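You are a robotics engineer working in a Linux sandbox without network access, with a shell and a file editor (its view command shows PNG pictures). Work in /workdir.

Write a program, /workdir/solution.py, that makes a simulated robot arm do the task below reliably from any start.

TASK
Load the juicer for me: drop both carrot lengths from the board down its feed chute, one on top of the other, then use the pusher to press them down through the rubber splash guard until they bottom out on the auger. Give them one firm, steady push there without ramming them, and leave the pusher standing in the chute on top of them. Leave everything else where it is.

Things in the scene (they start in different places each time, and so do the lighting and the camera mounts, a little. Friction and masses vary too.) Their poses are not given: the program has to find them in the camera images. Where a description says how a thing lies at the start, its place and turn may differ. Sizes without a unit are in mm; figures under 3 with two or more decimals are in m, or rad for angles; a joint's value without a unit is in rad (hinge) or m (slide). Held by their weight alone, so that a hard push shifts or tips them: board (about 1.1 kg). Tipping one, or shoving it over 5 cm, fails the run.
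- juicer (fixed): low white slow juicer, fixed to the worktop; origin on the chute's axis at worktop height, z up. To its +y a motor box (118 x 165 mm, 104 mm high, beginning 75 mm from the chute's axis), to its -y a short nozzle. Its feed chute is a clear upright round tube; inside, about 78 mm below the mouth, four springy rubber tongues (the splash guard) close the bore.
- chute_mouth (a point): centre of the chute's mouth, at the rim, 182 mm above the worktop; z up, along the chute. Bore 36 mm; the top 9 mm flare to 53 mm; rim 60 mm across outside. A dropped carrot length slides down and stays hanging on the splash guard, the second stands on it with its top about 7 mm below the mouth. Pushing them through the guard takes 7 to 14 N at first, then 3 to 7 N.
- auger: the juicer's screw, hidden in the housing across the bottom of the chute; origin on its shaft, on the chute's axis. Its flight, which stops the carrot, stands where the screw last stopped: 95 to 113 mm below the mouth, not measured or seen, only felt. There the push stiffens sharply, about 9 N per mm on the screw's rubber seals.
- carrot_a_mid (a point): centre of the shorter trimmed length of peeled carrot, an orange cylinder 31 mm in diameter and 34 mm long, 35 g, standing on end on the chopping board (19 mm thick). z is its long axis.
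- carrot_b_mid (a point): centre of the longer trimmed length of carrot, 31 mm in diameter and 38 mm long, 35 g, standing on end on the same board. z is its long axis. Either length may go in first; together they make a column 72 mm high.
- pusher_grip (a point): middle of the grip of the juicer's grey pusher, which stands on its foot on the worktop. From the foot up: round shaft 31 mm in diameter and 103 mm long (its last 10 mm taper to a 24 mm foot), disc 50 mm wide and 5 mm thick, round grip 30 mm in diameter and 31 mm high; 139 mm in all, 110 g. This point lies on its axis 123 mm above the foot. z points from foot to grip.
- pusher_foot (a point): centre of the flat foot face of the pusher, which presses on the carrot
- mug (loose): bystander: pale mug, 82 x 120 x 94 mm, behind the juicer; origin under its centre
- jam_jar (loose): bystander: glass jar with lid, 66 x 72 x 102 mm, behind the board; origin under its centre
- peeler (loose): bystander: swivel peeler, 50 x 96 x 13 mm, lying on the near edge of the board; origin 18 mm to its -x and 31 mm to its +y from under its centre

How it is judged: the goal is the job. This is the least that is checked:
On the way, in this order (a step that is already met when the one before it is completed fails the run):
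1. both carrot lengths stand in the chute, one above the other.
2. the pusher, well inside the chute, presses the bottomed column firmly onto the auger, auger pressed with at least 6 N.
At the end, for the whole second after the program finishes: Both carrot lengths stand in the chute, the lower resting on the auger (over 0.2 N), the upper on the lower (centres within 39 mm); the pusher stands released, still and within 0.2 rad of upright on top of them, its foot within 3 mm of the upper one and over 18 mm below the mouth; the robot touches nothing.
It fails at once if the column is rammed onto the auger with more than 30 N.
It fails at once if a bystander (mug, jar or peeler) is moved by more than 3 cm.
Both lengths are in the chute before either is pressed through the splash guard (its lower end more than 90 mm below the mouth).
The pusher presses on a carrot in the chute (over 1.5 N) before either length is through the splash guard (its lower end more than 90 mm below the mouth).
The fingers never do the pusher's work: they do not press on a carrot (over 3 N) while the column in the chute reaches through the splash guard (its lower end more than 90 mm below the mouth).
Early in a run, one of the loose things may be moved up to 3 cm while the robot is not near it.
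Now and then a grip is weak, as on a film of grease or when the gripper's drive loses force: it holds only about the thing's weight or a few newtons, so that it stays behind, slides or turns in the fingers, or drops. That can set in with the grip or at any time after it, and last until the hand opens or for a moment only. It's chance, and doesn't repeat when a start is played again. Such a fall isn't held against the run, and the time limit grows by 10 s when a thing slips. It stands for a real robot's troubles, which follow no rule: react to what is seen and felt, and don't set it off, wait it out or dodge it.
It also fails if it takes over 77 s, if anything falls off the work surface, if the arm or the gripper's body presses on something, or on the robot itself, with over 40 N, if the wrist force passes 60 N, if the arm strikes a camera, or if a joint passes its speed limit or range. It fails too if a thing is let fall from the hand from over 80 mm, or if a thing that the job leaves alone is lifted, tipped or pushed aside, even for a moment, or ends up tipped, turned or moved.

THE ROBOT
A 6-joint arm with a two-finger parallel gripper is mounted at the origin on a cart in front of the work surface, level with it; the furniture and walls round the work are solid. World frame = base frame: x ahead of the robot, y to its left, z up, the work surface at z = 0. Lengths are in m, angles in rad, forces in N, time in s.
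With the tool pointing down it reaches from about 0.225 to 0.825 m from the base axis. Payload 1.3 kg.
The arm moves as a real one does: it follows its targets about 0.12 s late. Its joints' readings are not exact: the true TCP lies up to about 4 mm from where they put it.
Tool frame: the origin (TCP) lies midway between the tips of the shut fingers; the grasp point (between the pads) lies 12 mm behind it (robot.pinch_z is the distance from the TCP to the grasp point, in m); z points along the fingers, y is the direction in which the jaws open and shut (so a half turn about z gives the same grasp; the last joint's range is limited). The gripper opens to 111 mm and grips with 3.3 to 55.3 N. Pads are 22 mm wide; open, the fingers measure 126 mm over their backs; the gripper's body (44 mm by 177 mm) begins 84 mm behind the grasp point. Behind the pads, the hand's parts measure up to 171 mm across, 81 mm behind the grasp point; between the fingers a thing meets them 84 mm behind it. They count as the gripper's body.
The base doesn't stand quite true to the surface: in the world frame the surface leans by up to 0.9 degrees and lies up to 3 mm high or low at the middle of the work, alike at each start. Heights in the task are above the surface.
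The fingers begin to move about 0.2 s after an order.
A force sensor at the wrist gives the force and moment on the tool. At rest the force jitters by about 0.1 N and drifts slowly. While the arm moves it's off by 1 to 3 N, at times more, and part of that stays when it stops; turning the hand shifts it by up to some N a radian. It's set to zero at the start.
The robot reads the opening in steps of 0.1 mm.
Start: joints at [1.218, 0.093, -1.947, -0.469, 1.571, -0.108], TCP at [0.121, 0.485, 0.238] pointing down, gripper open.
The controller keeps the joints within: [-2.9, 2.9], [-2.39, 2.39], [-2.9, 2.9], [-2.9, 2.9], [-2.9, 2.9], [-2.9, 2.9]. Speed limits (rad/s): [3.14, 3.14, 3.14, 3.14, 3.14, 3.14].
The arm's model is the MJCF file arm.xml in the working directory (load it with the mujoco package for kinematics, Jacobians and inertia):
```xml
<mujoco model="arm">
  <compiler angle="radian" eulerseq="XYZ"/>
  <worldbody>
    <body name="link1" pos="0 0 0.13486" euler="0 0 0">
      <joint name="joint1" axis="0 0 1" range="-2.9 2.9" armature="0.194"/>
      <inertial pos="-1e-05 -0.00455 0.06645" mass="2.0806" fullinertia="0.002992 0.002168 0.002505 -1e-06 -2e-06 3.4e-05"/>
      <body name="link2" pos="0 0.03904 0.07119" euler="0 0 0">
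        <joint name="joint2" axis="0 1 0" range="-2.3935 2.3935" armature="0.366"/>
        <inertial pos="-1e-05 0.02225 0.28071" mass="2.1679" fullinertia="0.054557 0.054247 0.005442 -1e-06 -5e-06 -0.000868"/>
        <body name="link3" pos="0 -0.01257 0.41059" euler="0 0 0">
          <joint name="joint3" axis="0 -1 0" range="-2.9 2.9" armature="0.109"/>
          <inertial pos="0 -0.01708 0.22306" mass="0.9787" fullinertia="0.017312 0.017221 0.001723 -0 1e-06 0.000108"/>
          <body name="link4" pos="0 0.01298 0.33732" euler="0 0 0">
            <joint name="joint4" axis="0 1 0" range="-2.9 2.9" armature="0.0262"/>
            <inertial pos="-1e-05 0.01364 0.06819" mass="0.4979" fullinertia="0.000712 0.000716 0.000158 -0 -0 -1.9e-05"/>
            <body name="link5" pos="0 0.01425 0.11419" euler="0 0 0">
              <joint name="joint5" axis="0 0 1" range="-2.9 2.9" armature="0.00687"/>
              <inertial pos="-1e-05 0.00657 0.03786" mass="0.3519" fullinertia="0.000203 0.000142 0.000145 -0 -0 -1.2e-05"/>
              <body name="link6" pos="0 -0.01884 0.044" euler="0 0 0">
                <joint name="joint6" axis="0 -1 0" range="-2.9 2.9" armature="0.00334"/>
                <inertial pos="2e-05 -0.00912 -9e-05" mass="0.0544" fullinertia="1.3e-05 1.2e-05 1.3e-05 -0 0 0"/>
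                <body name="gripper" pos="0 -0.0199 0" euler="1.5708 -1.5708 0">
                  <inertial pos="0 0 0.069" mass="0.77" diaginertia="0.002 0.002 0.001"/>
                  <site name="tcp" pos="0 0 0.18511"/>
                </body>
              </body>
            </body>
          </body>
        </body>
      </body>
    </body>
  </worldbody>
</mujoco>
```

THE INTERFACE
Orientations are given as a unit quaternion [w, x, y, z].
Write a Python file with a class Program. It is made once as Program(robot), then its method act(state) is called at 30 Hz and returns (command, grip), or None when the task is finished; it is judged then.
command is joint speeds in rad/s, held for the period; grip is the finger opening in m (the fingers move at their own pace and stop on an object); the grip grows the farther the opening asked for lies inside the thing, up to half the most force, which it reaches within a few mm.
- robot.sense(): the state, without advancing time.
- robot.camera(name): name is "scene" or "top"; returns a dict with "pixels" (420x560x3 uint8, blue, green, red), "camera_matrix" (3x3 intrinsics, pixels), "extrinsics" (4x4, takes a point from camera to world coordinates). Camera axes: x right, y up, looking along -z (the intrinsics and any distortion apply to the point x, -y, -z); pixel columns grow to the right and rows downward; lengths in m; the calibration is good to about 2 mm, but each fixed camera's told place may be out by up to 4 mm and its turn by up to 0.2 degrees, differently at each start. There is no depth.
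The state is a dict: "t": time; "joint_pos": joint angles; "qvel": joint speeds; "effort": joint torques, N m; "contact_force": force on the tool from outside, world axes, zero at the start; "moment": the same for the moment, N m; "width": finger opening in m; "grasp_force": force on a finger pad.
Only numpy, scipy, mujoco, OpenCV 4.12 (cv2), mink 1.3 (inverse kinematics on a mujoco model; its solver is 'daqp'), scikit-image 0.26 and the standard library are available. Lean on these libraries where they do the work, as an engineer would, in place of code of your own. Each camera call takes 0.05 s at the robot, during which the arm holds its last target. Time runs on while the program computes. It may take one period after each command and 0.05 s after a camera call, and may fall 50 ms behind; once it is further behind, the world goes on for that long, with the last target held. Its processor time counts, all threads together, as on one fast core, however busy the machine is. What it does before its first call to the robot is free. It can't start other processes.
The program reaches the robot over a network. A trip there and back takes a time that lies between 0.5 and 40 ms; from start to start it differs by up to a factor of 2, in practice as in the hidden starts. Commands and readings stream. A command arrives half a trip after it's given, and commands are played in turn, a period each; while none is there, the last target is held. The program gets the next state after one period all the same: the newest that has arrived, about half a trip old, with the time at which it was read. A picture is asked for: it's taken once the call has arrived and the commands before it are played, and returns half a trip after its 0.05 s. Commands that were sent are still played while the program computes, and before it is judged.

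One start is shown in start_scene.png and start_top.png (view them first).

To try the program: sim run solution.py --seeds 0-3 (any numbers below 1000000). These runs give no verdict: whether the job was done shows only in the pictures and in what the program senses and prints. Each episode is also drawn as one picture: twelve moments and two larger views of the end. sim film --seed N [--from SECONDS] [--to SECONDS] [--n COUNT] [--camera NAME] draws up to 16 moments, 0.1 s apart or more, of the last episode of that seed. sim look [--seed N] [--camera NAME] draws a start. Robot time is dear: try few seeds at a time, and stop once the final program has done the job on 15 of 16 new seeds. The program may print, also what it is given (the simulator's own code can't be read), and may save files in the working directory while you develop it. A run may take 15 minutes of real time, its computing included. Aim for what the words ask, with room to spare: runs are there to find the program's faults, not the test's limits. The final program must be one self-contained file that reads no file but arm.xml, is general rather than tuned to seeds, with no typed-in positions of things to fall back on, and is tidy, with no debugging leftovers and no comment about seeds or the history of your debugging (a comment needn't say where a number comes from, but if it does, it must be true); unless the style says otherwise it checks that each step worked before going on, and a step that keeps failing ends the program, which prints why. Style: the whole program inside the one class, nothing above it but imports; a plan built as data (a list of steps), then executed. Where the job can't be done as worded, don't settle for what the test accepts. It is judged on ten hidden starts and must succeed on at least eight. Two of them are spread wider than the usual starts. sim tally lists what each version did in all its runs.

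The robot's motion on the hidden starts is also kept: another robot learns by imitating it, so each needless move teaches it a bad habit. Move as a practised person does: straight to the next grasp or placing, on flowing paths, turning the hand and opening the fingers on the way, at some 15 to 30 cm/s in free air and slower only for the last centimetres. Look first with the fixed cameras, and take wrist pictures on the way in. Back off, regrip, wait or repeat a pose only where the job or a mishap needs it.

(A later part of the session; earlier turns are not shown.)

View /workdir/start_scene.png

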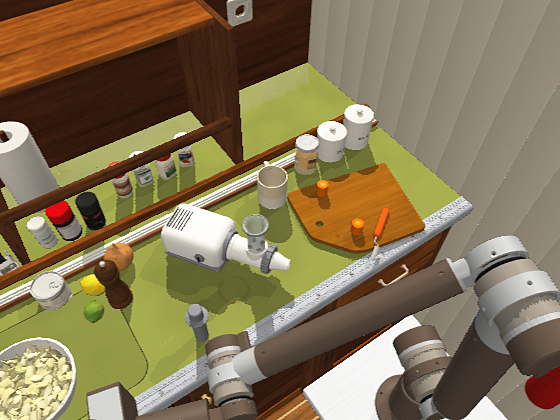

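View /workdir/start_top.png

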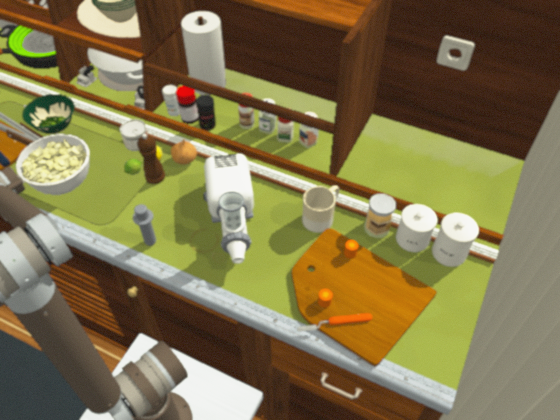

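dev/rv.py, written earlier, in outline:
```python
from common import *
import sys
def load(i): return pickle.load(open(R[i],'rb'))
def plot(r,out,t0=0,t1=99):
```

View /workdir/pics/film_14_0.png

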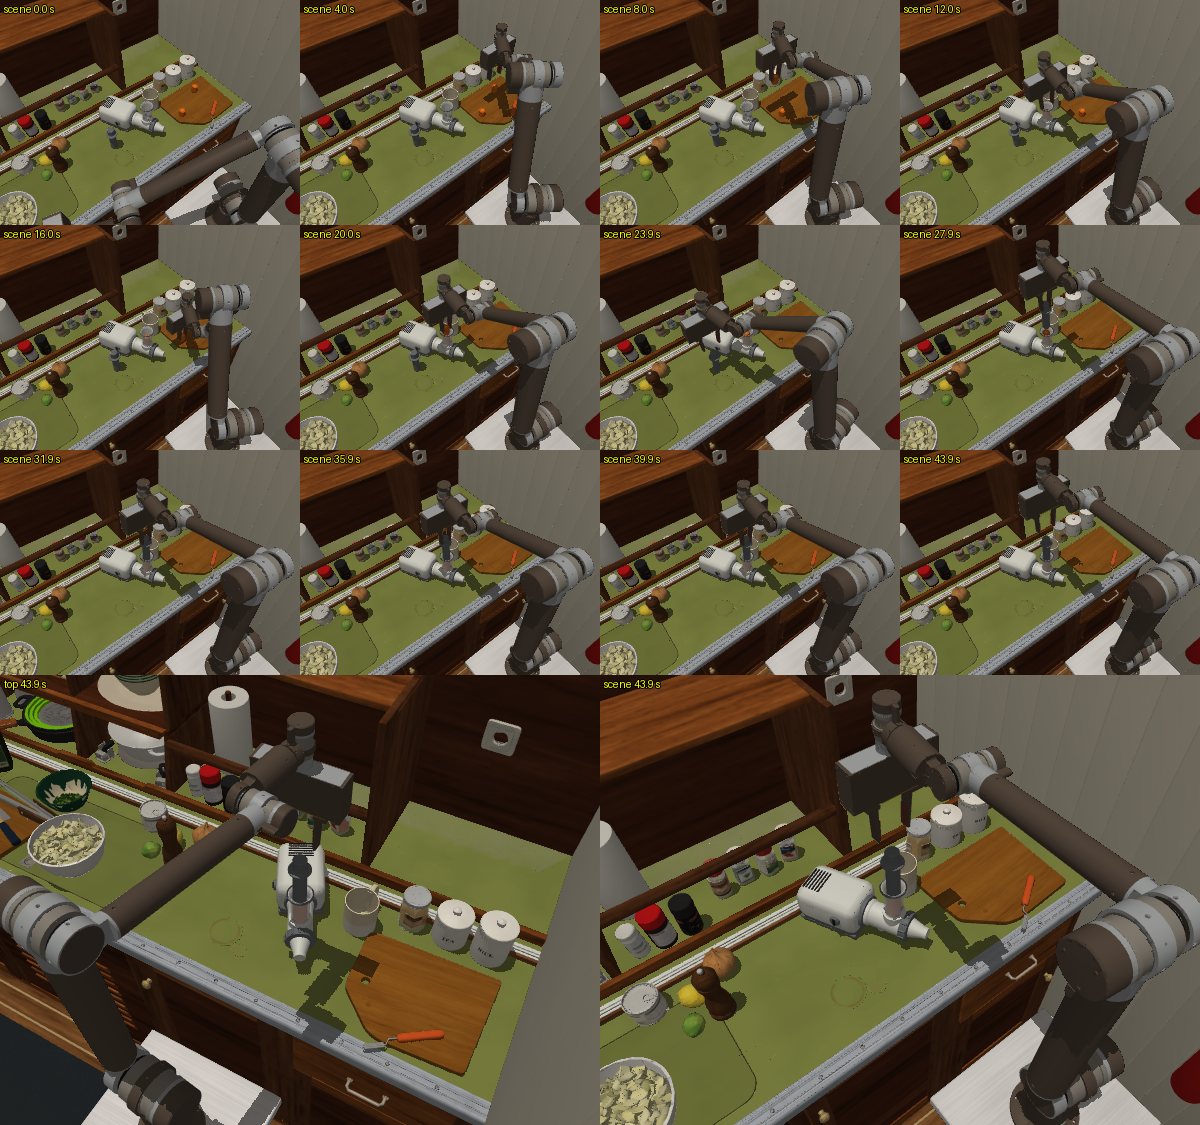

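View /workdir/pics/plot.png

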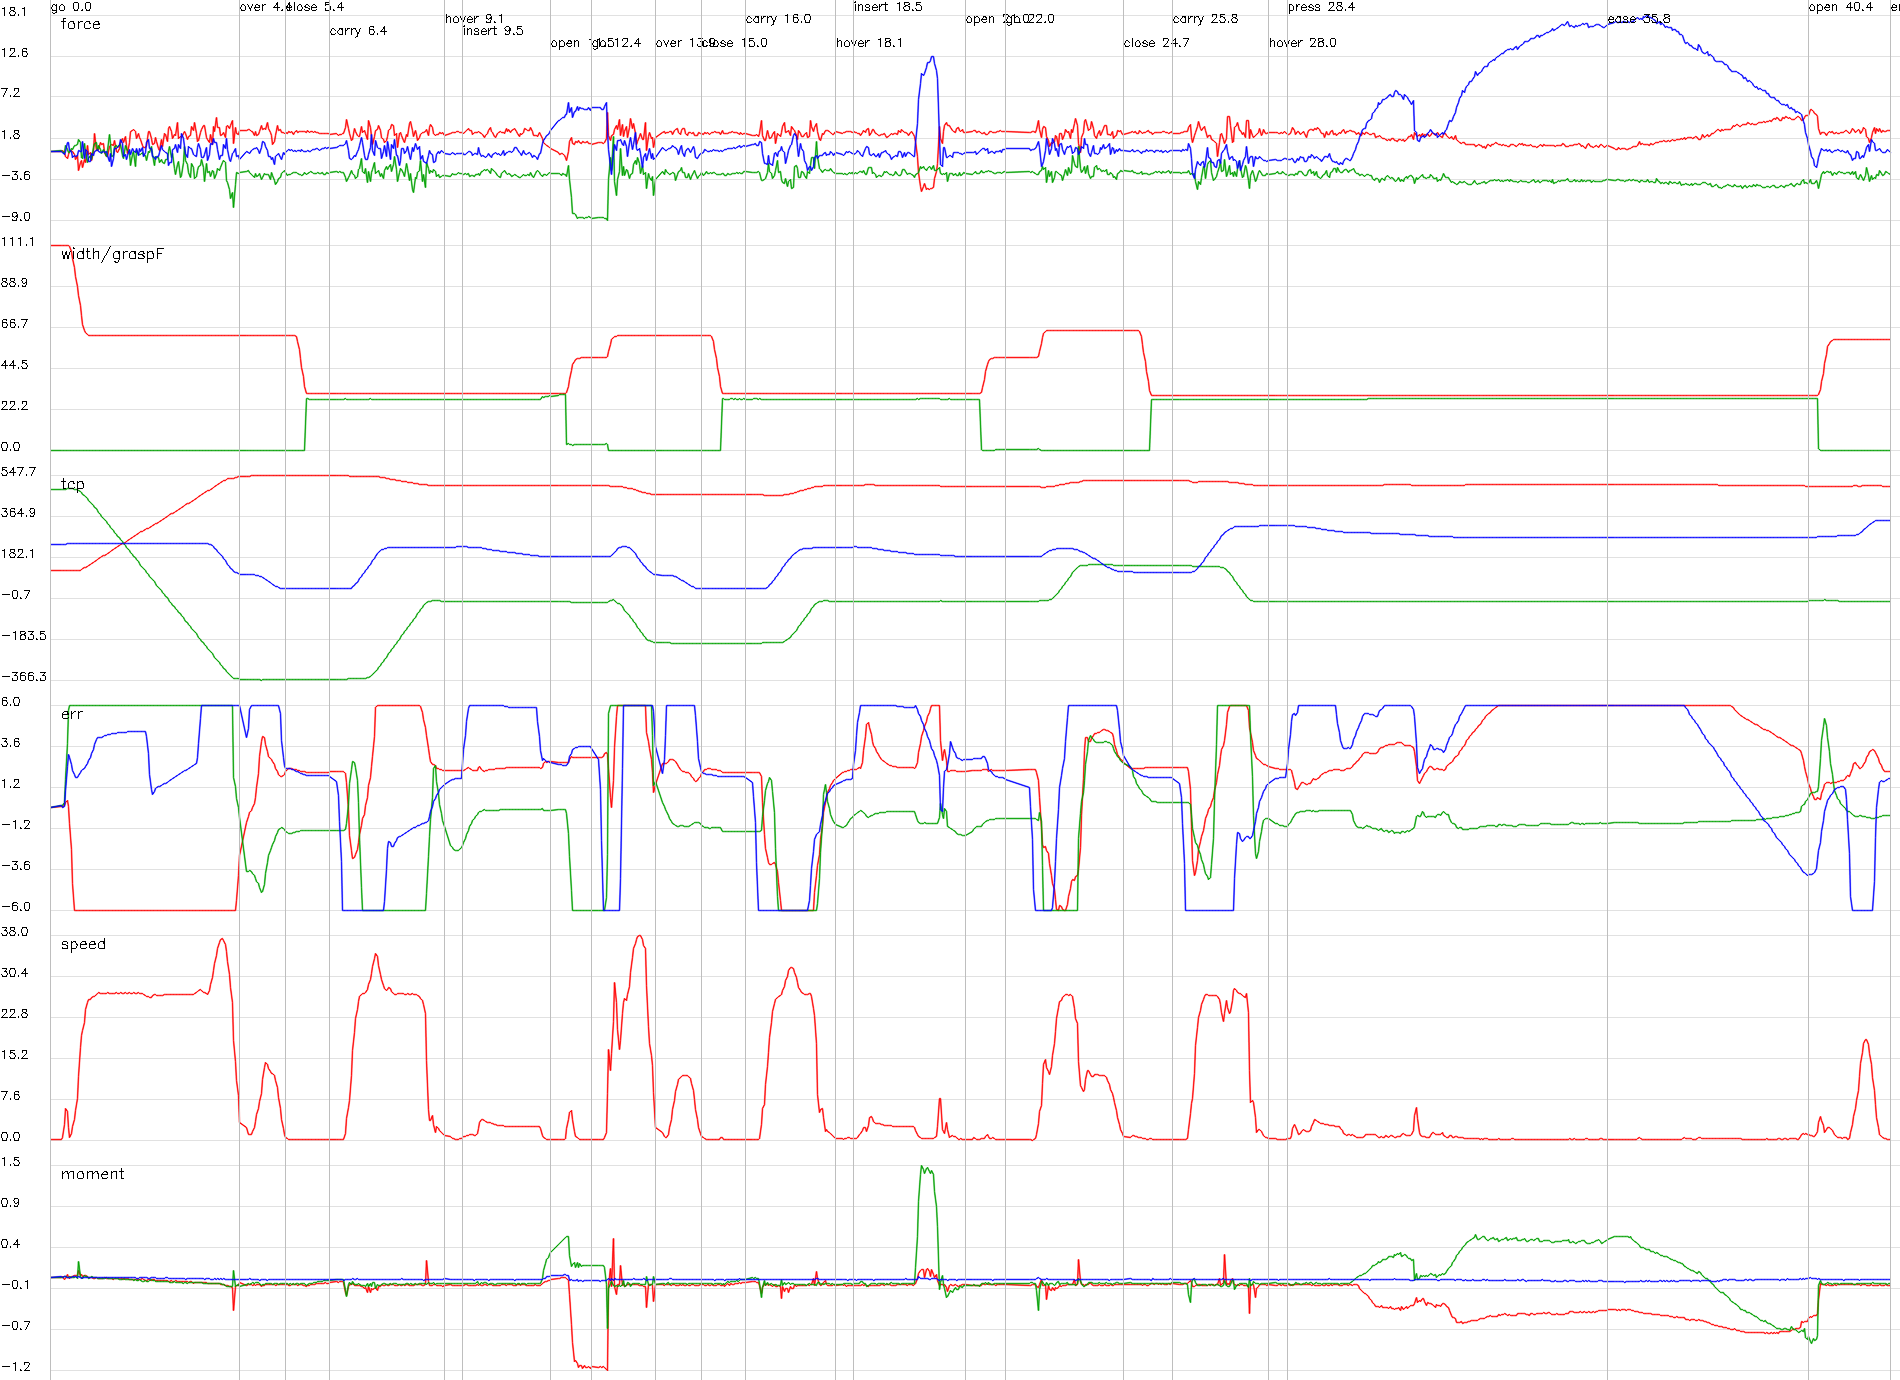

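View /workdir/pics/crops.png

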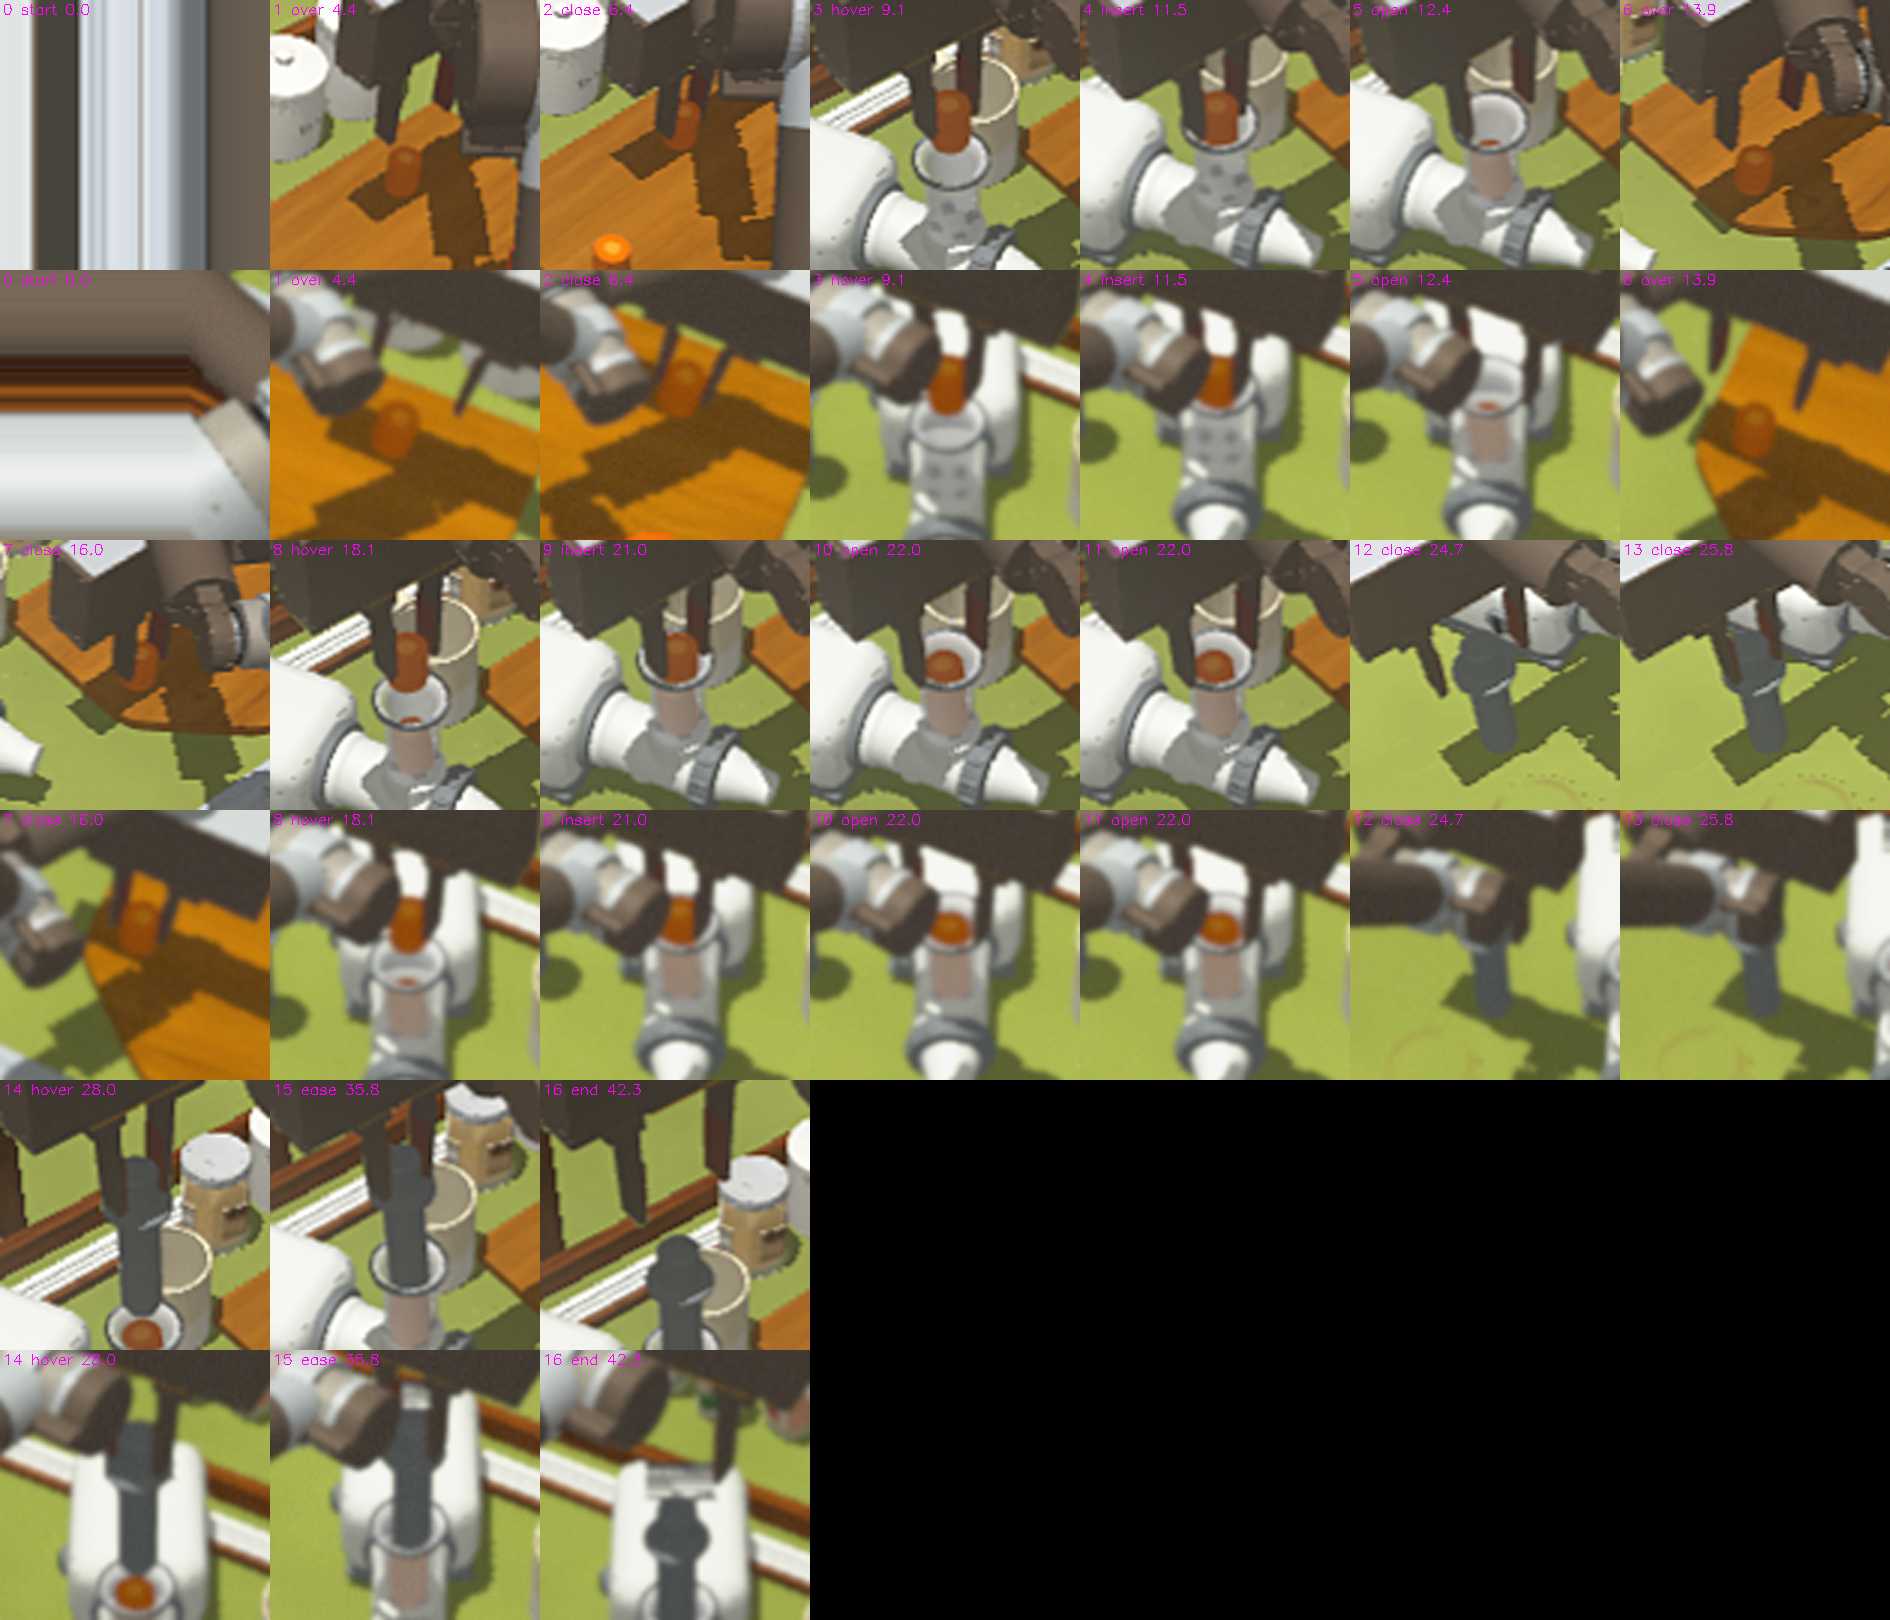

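```bash
cd /workdir; python dev/rv.py -1; cat > dev/tb.py <<'E'
from rv import *
r=load(int(sys.argv[1])); t0,t1,k=float(sys.argv[2]),float(sys.argv[3]),int(sys.argv[4])
for l in [l for l in r['log'] if t0<=l['t']<=t1][::k]:
    print('%.2f %-7s'%(l['t'],l['tag']),'tcp',l['tcp']*1e3,'err',(l['tcp']-l['pose'][:3])*1e3,'F',l['contact_force'],'M',l['moment']*10,'w %.1f g %.1f'%(l['width']*1e3,l['grasp_force']))
E
python dev/tb.py -2 10.9 11.7 2; python dev/tb.py -2 19.8 21 2;python dev/tb.py -2 29.5 41 6; python dev/tb.py -2 0 1 2
```

View /workdir/pics/plot.png

View /workdir/pics/crops.png

```text
10.92 insert  tcp [501.8 -14.3 194.2] err [ 2.3 -0.1  5.8] F [ 3.  -3.1 -0.3] M [-1.  -0.9 -0.3] w 30.8 g 27.7
10.98 insert  tcp [501.8 -14.3 192.5] err [ 2.3 -0.1  5.8] F [ 2.8 -3.  -0.3] M [-1.  -0.9 -0.3] w 30.8 g 27.6
11.05 insert  tcp [501.8 -14.4 190.8] err [ 2.3 -0.1  5.8] F [ 3.2 -2.7 -0.2] M [-1.1 -0.9 -0.3] w 30.8 g 27.6
11.12 insert  tcp [501.8 -14.3 189.2] err [ 2.3 -0.1  5.8] F [ 2.1 -3.4 -0.5] M [-1.  -0.8 -0.3] w 30.8 g 27.7
11.18 insert  tcp [501.8 -14.4 187.5] err [ 2.3 -0.1  5.8] F [ 2.2 -2.7 -0.7] M [-1.1 -0.8 -0.3] w 30.8 g 27.6
11.25 insert  tcp [501.8 -14.3 185.8] err [ 2.3 -0.1  4.2] F [ 2.6 -2.7 -0.2] M [-1.1 -0.8 -0.3] w 30.8 g 27.7
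11.32 insert  tcp [501.8 -14.3 184.4] err [ 2.4 -0.1  2.8] F [ 1.7 -3.2  1.1] M [-0.8 -0.2 -0.3] w 30.8 g 28.8
11.38 insert  tcp [502.2 -14.4 184.4] err [ 2.7 -0.2  2.8] F [ 1.  -3.   1.8] M [-0.6  1.8 -0.2] w 30.8 g 28.8
11.45 insert  tcp [502.2 -14.4 184.4] err [ 2.7 -0.2  2.7] F [ 0.6 -2.9  2.3] M [-0.5  2.6  0.1] w 30.8 g 29.0
11.52 open    tcp [502.2 -14.4 184.3] err [ 2.7 -0.2  2.6] F [ 0.4 -2.9  2.8] M [-0.3  3.2  0.2] w 30.8 g 29.2
19.81 insert  tcp [501.8 -14.5 196.7] err [ 2.3 -0.2  5.9] F [ 2.7 -3.  -0.4] M [-1.  -0.8 -0.4] w 30.6 g 27.7
19.88 insert  tcp [501.8 -14.5 195. ] err [ 2.3 -0.2  5.9] F [ 2.  -3.4 -0.7] M [-1.  -0.8 -0.3] w 30.6 g 27.6
19.94 insert  tcp [501.8 -15.  193.9] err [ 2.6 -0.7  5.7] F [-0.7 -2.8  3.8] M [-0.2  5.3 -0.3] w 30.6 g 27.7
20.01 insert  tcp [502.3 -15.2 193.9] err [ 3.7 -0.9  5.3] F [-4.6 -2.   9.1] M [ 0.8 13.5 -0.2] w 30.6 g 27.7
20.07 insert  tcp [502.4 -15.2 193.8] err [ 4.5 -0.9  4.9] F [-4.7 -2.  10. ] M [ 1.  14.1 -0.2] w 30.6 g 27.7
20.14 insert  tcp [502.2 -15.1 193.6] err [ 5.  -0.9  4.4] F [-5.  -2.5 11. ] M [ 1.  14.2 -0.1] w 30.6 g 27.7
20.21 insert  tcp [502.1 -15.2 193.5] err [ 5.6 -0.9  3.9] F [-5.  -2.  11.8] M [ 0.8 13.9 -0.3] w 30.6 g 27.7
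20.27 insert  tcp [501.9 -15.2 193.4] err [ 6.1 -0.9  3.5] F [-4.9 -2.4 12.5] M [ 1.  14.  -0.2] w 30.6 g 27.7
20.34 insert  tcp [501.7 -15.1 193.2] err [ 6.5 -0.9  3. ] F [-3.5 -2.5 11.7] M [ 0.  11.3 -0.2] w 30.6 g 27.7
20.41 insert  tcp [501.4 -15.1 193.1] err [ 6.8 -0.9  2.5] F [-1.6 -2.3  9.6] M [-0.5  6.6 -0.2] w 30.6 g 27.7
20.48 insert  tcp [498.5 -14.  189. ] err [ 3.9  0.2 -0.1] F [ 1.8 -2.8 -1.6] M [-0.9 -0.8 -0.3] w 30.6 g 27.6
20.54 insert  tcp [497.6 -14.9 188.6] err [ 3.1 -0.6  1.2] F [ 2.6 -3.   0.5] M [-1.1 -1.  -0.3] w 30.6 g 27.7
20.61 insert  tcp [497.2 -14.5 188. ] err [ 2.8 -0.2  2.2] F [ 3.9 -2.8 -0.8] M [-1.3 -2.6 -0.3] w 30.6 g 27.6
20.68 insert  tcp [496.6 -15.4 187.2] err [ 2.1 -1.2  3.2] F [ 3.4 -2.9 -0.5] M [-1.1 -2.  -0.4] w 30.6 g 27.7
20.74 insert  tcp [496.6 -15.5 186.8] err [ 2.2 -1.3  3.5] F [ 2.7 -3.  -0.7] M [-1.1 -2.  -0.3] w 30.6 g 27.7
20.81 insert  tcp [496.6 -15.6 186.4] err [ 2.1 -1.4  3.2] F [ 2.5 -2.9 -0.1] M [-1.  -1.4 -0.3] w 30.6 g 27.7
20.88 insert  tcp [496.6 -15.8 186.1] err [ 2.1 -1.6  2.9] F [ 3.1 -3.1 -0.1] M [-1.2 -1.6 -0.3] w 30.6 g 27.6
20.94 insert  tcp [496.6 -15.8 186.1] err [ 2.1 -1.6  2.8] F [ 2.6 -3.2 -0.2] M [-1.  -1.2 -0.3] w 30.6 g 27.6
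29.51 press   tcp [501.7 -14.4 298.5] err [ 2.2 -0.2  6. ] F [ 2.2 -2.3 -1.3] M [-1.  -0.8 -0.3] w 29.4 g 27.6
29.71 press   tcp [501.6 -14.4 293.6] err [ 2.1 -0.2  3.6] F [ 2.7 -2.8 -1.7] M [-1.  -0.8 -0.3] w 29.4 g 27.6
29.91 press   tcp [501.8 -14.4 291.5] err [ 2.3 -0.2  3.5] F [ 2.8 -2.5 -1.2] M [-1.  -0.7 -0.2] w 29.4 g 27.6
30.11 press   tcp [502.4 -15.4 290.9] err [ 2.9 -1.2  4.9] F [ 2.2 -3.1  1.8] M [-1.4  0.2 -0.3] w 29.4 g 27.6
30.31 press   tcp [502.7 -15.3 289.5] err [ 3.2 -1.1  5.5] F [ 2.4 -3.1  4.1] M [-2.6  0.8 -0.3] w 29.4 g 27.7
30.51 press   tcp [502.7 -15.5 287.6] err [ 3.2 -1.3  5.4] F [ 1.9 -3.5  5.8] M [-3.9  1.8 -0.3] w 29.4 g 27.7
30.71 press   tcp [503.1 -15.6 286.6] err [ 3.6 -1.4  6. ] F [ 1.6 -3.5  7. ] M [-4.   2.4 -0.3] w 29.4 g 27.7
30.91 press   tcp [503.2 -15.8 285.2] err [ 3.7 -1.5  6.1] F [ 1.5 -3.8  7.8] M [-4.3  3.  -0.2] w 29.4 g 27.7
31.11 press   tcp [503.2 -15.7 283.8] err [ 3.7 -1.4  6.2] F [ 1.5 -4.   6.9] M [-4.2  2.8 -0.3] w 29.4 g 27.7
31.31 press   tcp [503.1 -15.5 282.1] err [ 3.6 -1.3  5.9] F [ 2.3 -3.2  6.2] M [-3.7  2.2 -0.4] w 29.4 g 27.7
31.51 press   tcp [501.  -14.8 276.3] err [ 1.5 -0.5  2.1] F [ 2.  -3.3  1.8] M [-3.2  0.2 -0.3] w 29.4 g 27.7
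31.71 press   tcp [501.9 -14.8 275.7] err [ 2.4 -0.5  3.5] F [ 2.  -3.4  2.6] M [-3.5  0.3 -0.3] w 29.4 g 27.7
31.91 press   tcp [501.7 -14.7 273.6] err [ 2.3 -0.4  3.4] F [ 2.6 -3.9  1.8] M [-3.7  0.  -0.4] w 29.4 g 27.7
32.11 press   tcp [501.9 -14.7 271.9] err [ 2.4 -0.4  3.6] F [ 2.2 -3.5  3. ] M [-3.8  0.8 -0.3] w 29.4 g 27.7
32.31 press   tcp [502.4 -15.3 271.1] err [ 3.  -1.   4.8] F [ 2.1 -4.3  5.2] M [-5.4  2.4 -0.4] w 29.4 g 27.7
32.51 press   tcp [503.1 -15.6 270.6] err [ 3.6 -1.3  5.8] F [ 1.2 -4.   7.8] M [-5.9  4.1 -0.4] w 29.4 g 27.7
32.71 press   tcp [503.7 -15.7 270.4] err [ 4.4 -1.2  6.9] F [ 0.9 -4.2  9.5] M [-5.7  5.1 -0.4] w 29.4 g 27.7
32.91 press   tcp [504.1 -15.6 270.2] err [ 5.  -1.1  7.8] F [ 0.7 -4.1 10.6] M [-5.4  5.3 -0.4] w 29.4 g 27.7
33.11 press   tcp [504.4 -15.6 270.1] err [ 5.6 -1.1  8.6] F [ 0.7 -3.9 11.9] M [-5.1  5.  -0.4] w 29.4 g 27.7
33.31 press   tcp [504.7 -15.6 270.1] err [ 6.  -1.   9.3] F [ 1.  -3.7 12.6] M [-4.9  4.7 -0.4] w 29.4 g 27.7
33.51 press   tcp [504.9 -15.6 270. ] err [ 6.4 -1.1 10. ] F [ 0.7 -3.8 13.5] M [-5.   4.8 -0.5] w 29.4 g 27.7
33.71 press   tcp [504.9 -15.6 269.8] err [ 6.6 -1.1 10.3] F [ 0.7 -3.9 13.9] M [-5.1  5.2 -0.4] w 29.4 g 27.7
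33.91 press   tcp [505.1 -15.6 269.7] err [ 6.9 -1.  10.8] F [ 0.9 -4.  14.5] M [-4.8  5.  -0.4] w 29.4 g 27.7
34.11 press   tcp [505.2 -15.6 269.7] err [ 7.2 -1.  11.2] F [ 0.7 -3.7 14.9] M [-4.9  4.8 -0.4] w 29.4 g 27.7
34.31 press   tcp [505.3 -15.5 269.5] err [ 7.5 -0.9 11.4] F [ 0.6 -3.8 15.3] M [-4.8  4.7 -0.4] w 29.4 g 27.7
34.51 press   tcp [505.4 -15.6 269.5] err [ 7.8 -1.  11.7] F [ 0.8 -4.  16. ] M [-4.9  4.6 -0.5] w 29.4 g 27.7
34.71 press   tcp [505.5 -15.6 269.5] err [ 8.1 -1.  11.9] F [ 0.8 -4.  16.5] M [-4.9  4.7 -0.5] w 29.4 g 27.7
34.91 press   tcp [505.6 -15.6 269.4] err [ 8.4 -1.  12.1] F [ 0.7 -3.8 16.9] M [-4.8  4.9 -0.5] w 29.4 g 27.7
35.11 press   tcp [505.8 -15.6 269.4] err [ 8.8 -1.  12.2] F [ 1.  -3.8 16.5] M [-4.6  4.6 -0.6] w 29.4 g 27.7
35.31 press   tcp [506.  -15.5 269.4] err [ 9.2 -0.9 12.4] F [ 0.4 -3.9 16.9] M [-4.6  4.6 -0.5] w 29.4 g 27.7
35.51 press   tcp [506.3 -15.5 269.4] err [ 9.7 -0.9 12.6] F [ 0.7 -3.9 16.7] M [-4.6  4.7 -0.6] w 29.4 g 27.7
35.71 press   tcp [506.6 -15.5 269.4] err [10.2 -0.9 12.7] F [ 0.6 -3.9 16.4] M [-4.3  4.6 -0.6] w 29.4 g 27.7
36.03 ease    tcp [506.7 -15.5 269.4] err [10.5 -0.9 12.2] F [ 0.3 -3.7 17.1] M [-4.3  5.4 -0.5] w 29.4 g 27.7
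36.23 ease    tcp [506.7 -15.5 269.4] err [10.5 -0.9 11.4] F [ 0.3 -3.8 17. ] M [-4.4  5.3 -0.6] w 29.4 g 27.7
36.43 ease    tcp [506.6 -15.5 269.3] err [10.4 -0.9 10.6] F [ 0.7 -3.8 17.5] M [-4.5  4.7 -0.5] w 29.4 g 27.7
36.63 ease    tcp [506.3 -15.5 269.1] err [10.  -0.9  9.6] F [ 0.9 -3.9 17.8] M [-4.7  3.8 -0.5] w 29.4 g 27.7
36.83 ease    tcp [506.  -15.5 269.1] err [ 9.8 -0.9  8.8] F [ 0.9 -4.  17.6] M [-4.9  3.4 -0.5] w 29.4 g 27.7
37.03 ease    tcp [505.8 -15.5 269.1] err [ 9.6 -0.9  8. ] F [ 1.4 -4.2 16.7] M [-5.   2.9 -0.5] w 29.4 g 27.7
37.23 ease    tcp [505.6 -15.5 269.2] err [ 9.4 -0.9  7.3] F [ 1.3 -4.  16.4] M [-5.1  2.5 -0.5] w 29.4 g 27.7
37.43 ease    tcp [505.4 -15.5 269.2] err [ 9.2 -0.9  6.5] F [ 1.6 -4.2 15.8] M [-5.3  2.  -0.5] w 29.4 g 27.7
37.63 ease    tcp [504.9 -15.5 269.2] err [ 8.7 -0.9  5.7] F [ 1.9 -4.4 14.4] M [-5.5  1.2 -0.5] w 29.4 g 27.7
37.83 ease    tcp [504.5 -15.5 269.3] err [ 8.3 -0.9  5. ] F [ 2.  -4.2 13.6] M [-5.6  0.6 -0.5] w 29.4 g 27.7
38.03 ease    tcp [503.9 -15.4 269.3] err [ 7.6 -0.8  4.2] F [ 1.9 -4.1 13. ] M [-5.9 -0.  -0.4] w 29.4 g 27.7
38.23 ease    tcp [503.4 -15.5 269.4] err [ 7.2 -0.8  3.5] F [ 2.4 -4.7 12.4] M [-6.2 -1.  -0.5] w 29.4 g 27.7
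38.43 ease    tcp [502.8 -15.4 269.5] err [ 6.6 -0.8  2.7] F [ 2.9 -4.9 12. ] M [-6.5 -2.  -0.4] w 29.4 g 27.7
38.63 ease    tcp [502.2 -15.4 269.5] err [ 6.  -0.8  2. ] F [ 2.9 -4.5 10.8] M [-6.8 -3.  -0.3] w 29.4 g 27.7
38.83 ease    tcp [501.7 -15.4 269.5] err [ 5.5 -0.7  1.2] F [ 3.3 -4.6 10.4] M [-7.  -4.  -0.4] w 29.4 g 27.7
39.03 ease    tcp [501.4 -15.4 269.7] err [ 5.1 -0.8  0.6] F [ 3.8 -4.8  9.2] M [-7.2 -4.6 -0.4] w 29.4 g 27.7
39.23 ease    tcp [501.1 -15.3 269.8] err [ 4.8 -0.7 -0.1] F [ 3.6 -4.4  8.6] M [-7.3 -5.2 -0.3] w 29.4 g 27.7
39.43 ease    tcp [500.8 -15.3 269.9] err [ 4.6 -0.7 -0.8] F [ 3.9 -4.8  8.1] M [-7.4 -5.7 -0.3] w 29.4 g 27.7
39.63 ease    tcp [500.5 -15.2 270. ] err [ 4.3 -0.6 -1.5] F [ 4.4 -4.5  7.1] M [-7.3 -6.5 -0.3] w 29.4 g 27.7
39.83 ease    tcp [500.2 -15.1 270.1] err [ 4.  -0.5 -2.2] F [ 4.5 -4.6  6.2] M [-7.1 -6.9 -0.3] w 29.4 g 27.7
40.03 ease    tcp [499.9 -15.  270.3] err [ 3.7 -0.4 -2.8] F [ 4.2 -4.2  5.8] M [-6.9 -6.5 -0.3] w 29.4 g 27.7
40.23 ease    tcp [499.6 -14.8 270.4] err [ 3.4 -0.2 -3.5] F [ 4.4 -4.4  5.1] M [-6.6 -7.1 -0.2] w 29.4 g 27.7
40.43 open    tcp [497.6 -14.  270.6] err [ 1.4  0.6 -3.9] F [ 4.8 -4.2  0.9] M [-5.4 -7.8 -0.1] w 29.4 g 27.7
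40.63 open    tcp [496.8 -13.7 271.5] err [ 0.6  0.9 -3. ] F [ 4.7 -4.2 -1.6] M [-4.8 -7.6 -0.3] w 29.4 g 27.7
40.83 open    tcp [497.7  -9.8 274.7] err [1.5 4.8 0.2] F [ 2.1 -2.7  0.3] M [-1.1 -0.9 -0.3] w 51.9 g 0.0
0.00 go      tcp [120.5 482.9 236.8] err [ 0.  0. -0.] F [0. 0. 0.] M [-0. -0.  0.] w 111.1 g 0.0
0.29 go      tcp [120.5 483.  236.9] err [0.1 0.1 0. ] F [ 0.2 -0.1 -0.1] M [ 0. -0.  0.] w 111.1 g 0.0
0.36 go      tcp [120.9 484.2 238.3] err [0.3 1.6 1. ] F [-0.6  0.8  0.1] M [-0.1  0.   0. ] w 111.1 g 0.0
0.42 go      tcp [121.7 486.2 241.2] err [0.1 5.7 3.1] F [-0.3 -0.1  1.2] M [-0.  -0.1  0. ] w 111.1 g 0.0
0.49 go      tcp [121.7 486.1 241.5] err [-2.4 10.6  2.5] F [ 0.1  0.5 -0. ] M [ 0.1  0.  -0. ] w 107.7 g 0.0
0.56 go      tcp [121.2 484.5 241.5] err [-7.2 17.5  1.9] F [-0.4  0.9 -0.5] M [ 0.2 -0.   0. ] w 98.9 g 0.0
0.62 go      tcp [120.7 480.9 241.7] err [-13.7  25.8   1.8] F [-0.6  0.9 -0.5] M [ 0.2 -0.1 -0. ] w 88.7 g 0.0
0.69 go      tcp [123.7 473.7 242. ] err [-18.   33.2   2. ] F [-1.5  1.2 -0. ] M [0.2 0.  0. ] w 78.3 g 0.0
0.76 go      tcp [130.5 462.7 242.2] err [-19.2  38.2   2.2] F [-2.1 -0.9  1.3] M [ 0.1 -0.2 -0. ] w 67.8 g 0.0
0.82 go      tcp [137.  449.7 242.4] err [-20.8  41.2   2.4] F [-1.5 -0.1  0.3] M [0.2 0.1 0. ] w 63.5 g 0.0
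0.89 go      tcp [145.2 434.8 242.7] err [-20.6  42.4   2.7] F [-0.4 -1.  -1.3] M [ 0.  -0.2 -0. ] w 62.3 g 0.0
0.96 go      tcp [153.4 419.4 243.2] err [-20.5  43.1   3.2] F [-1.2 -1.1 -0.3] M [-0.   0.1 -0. ] w 62.0 g 0.0
```

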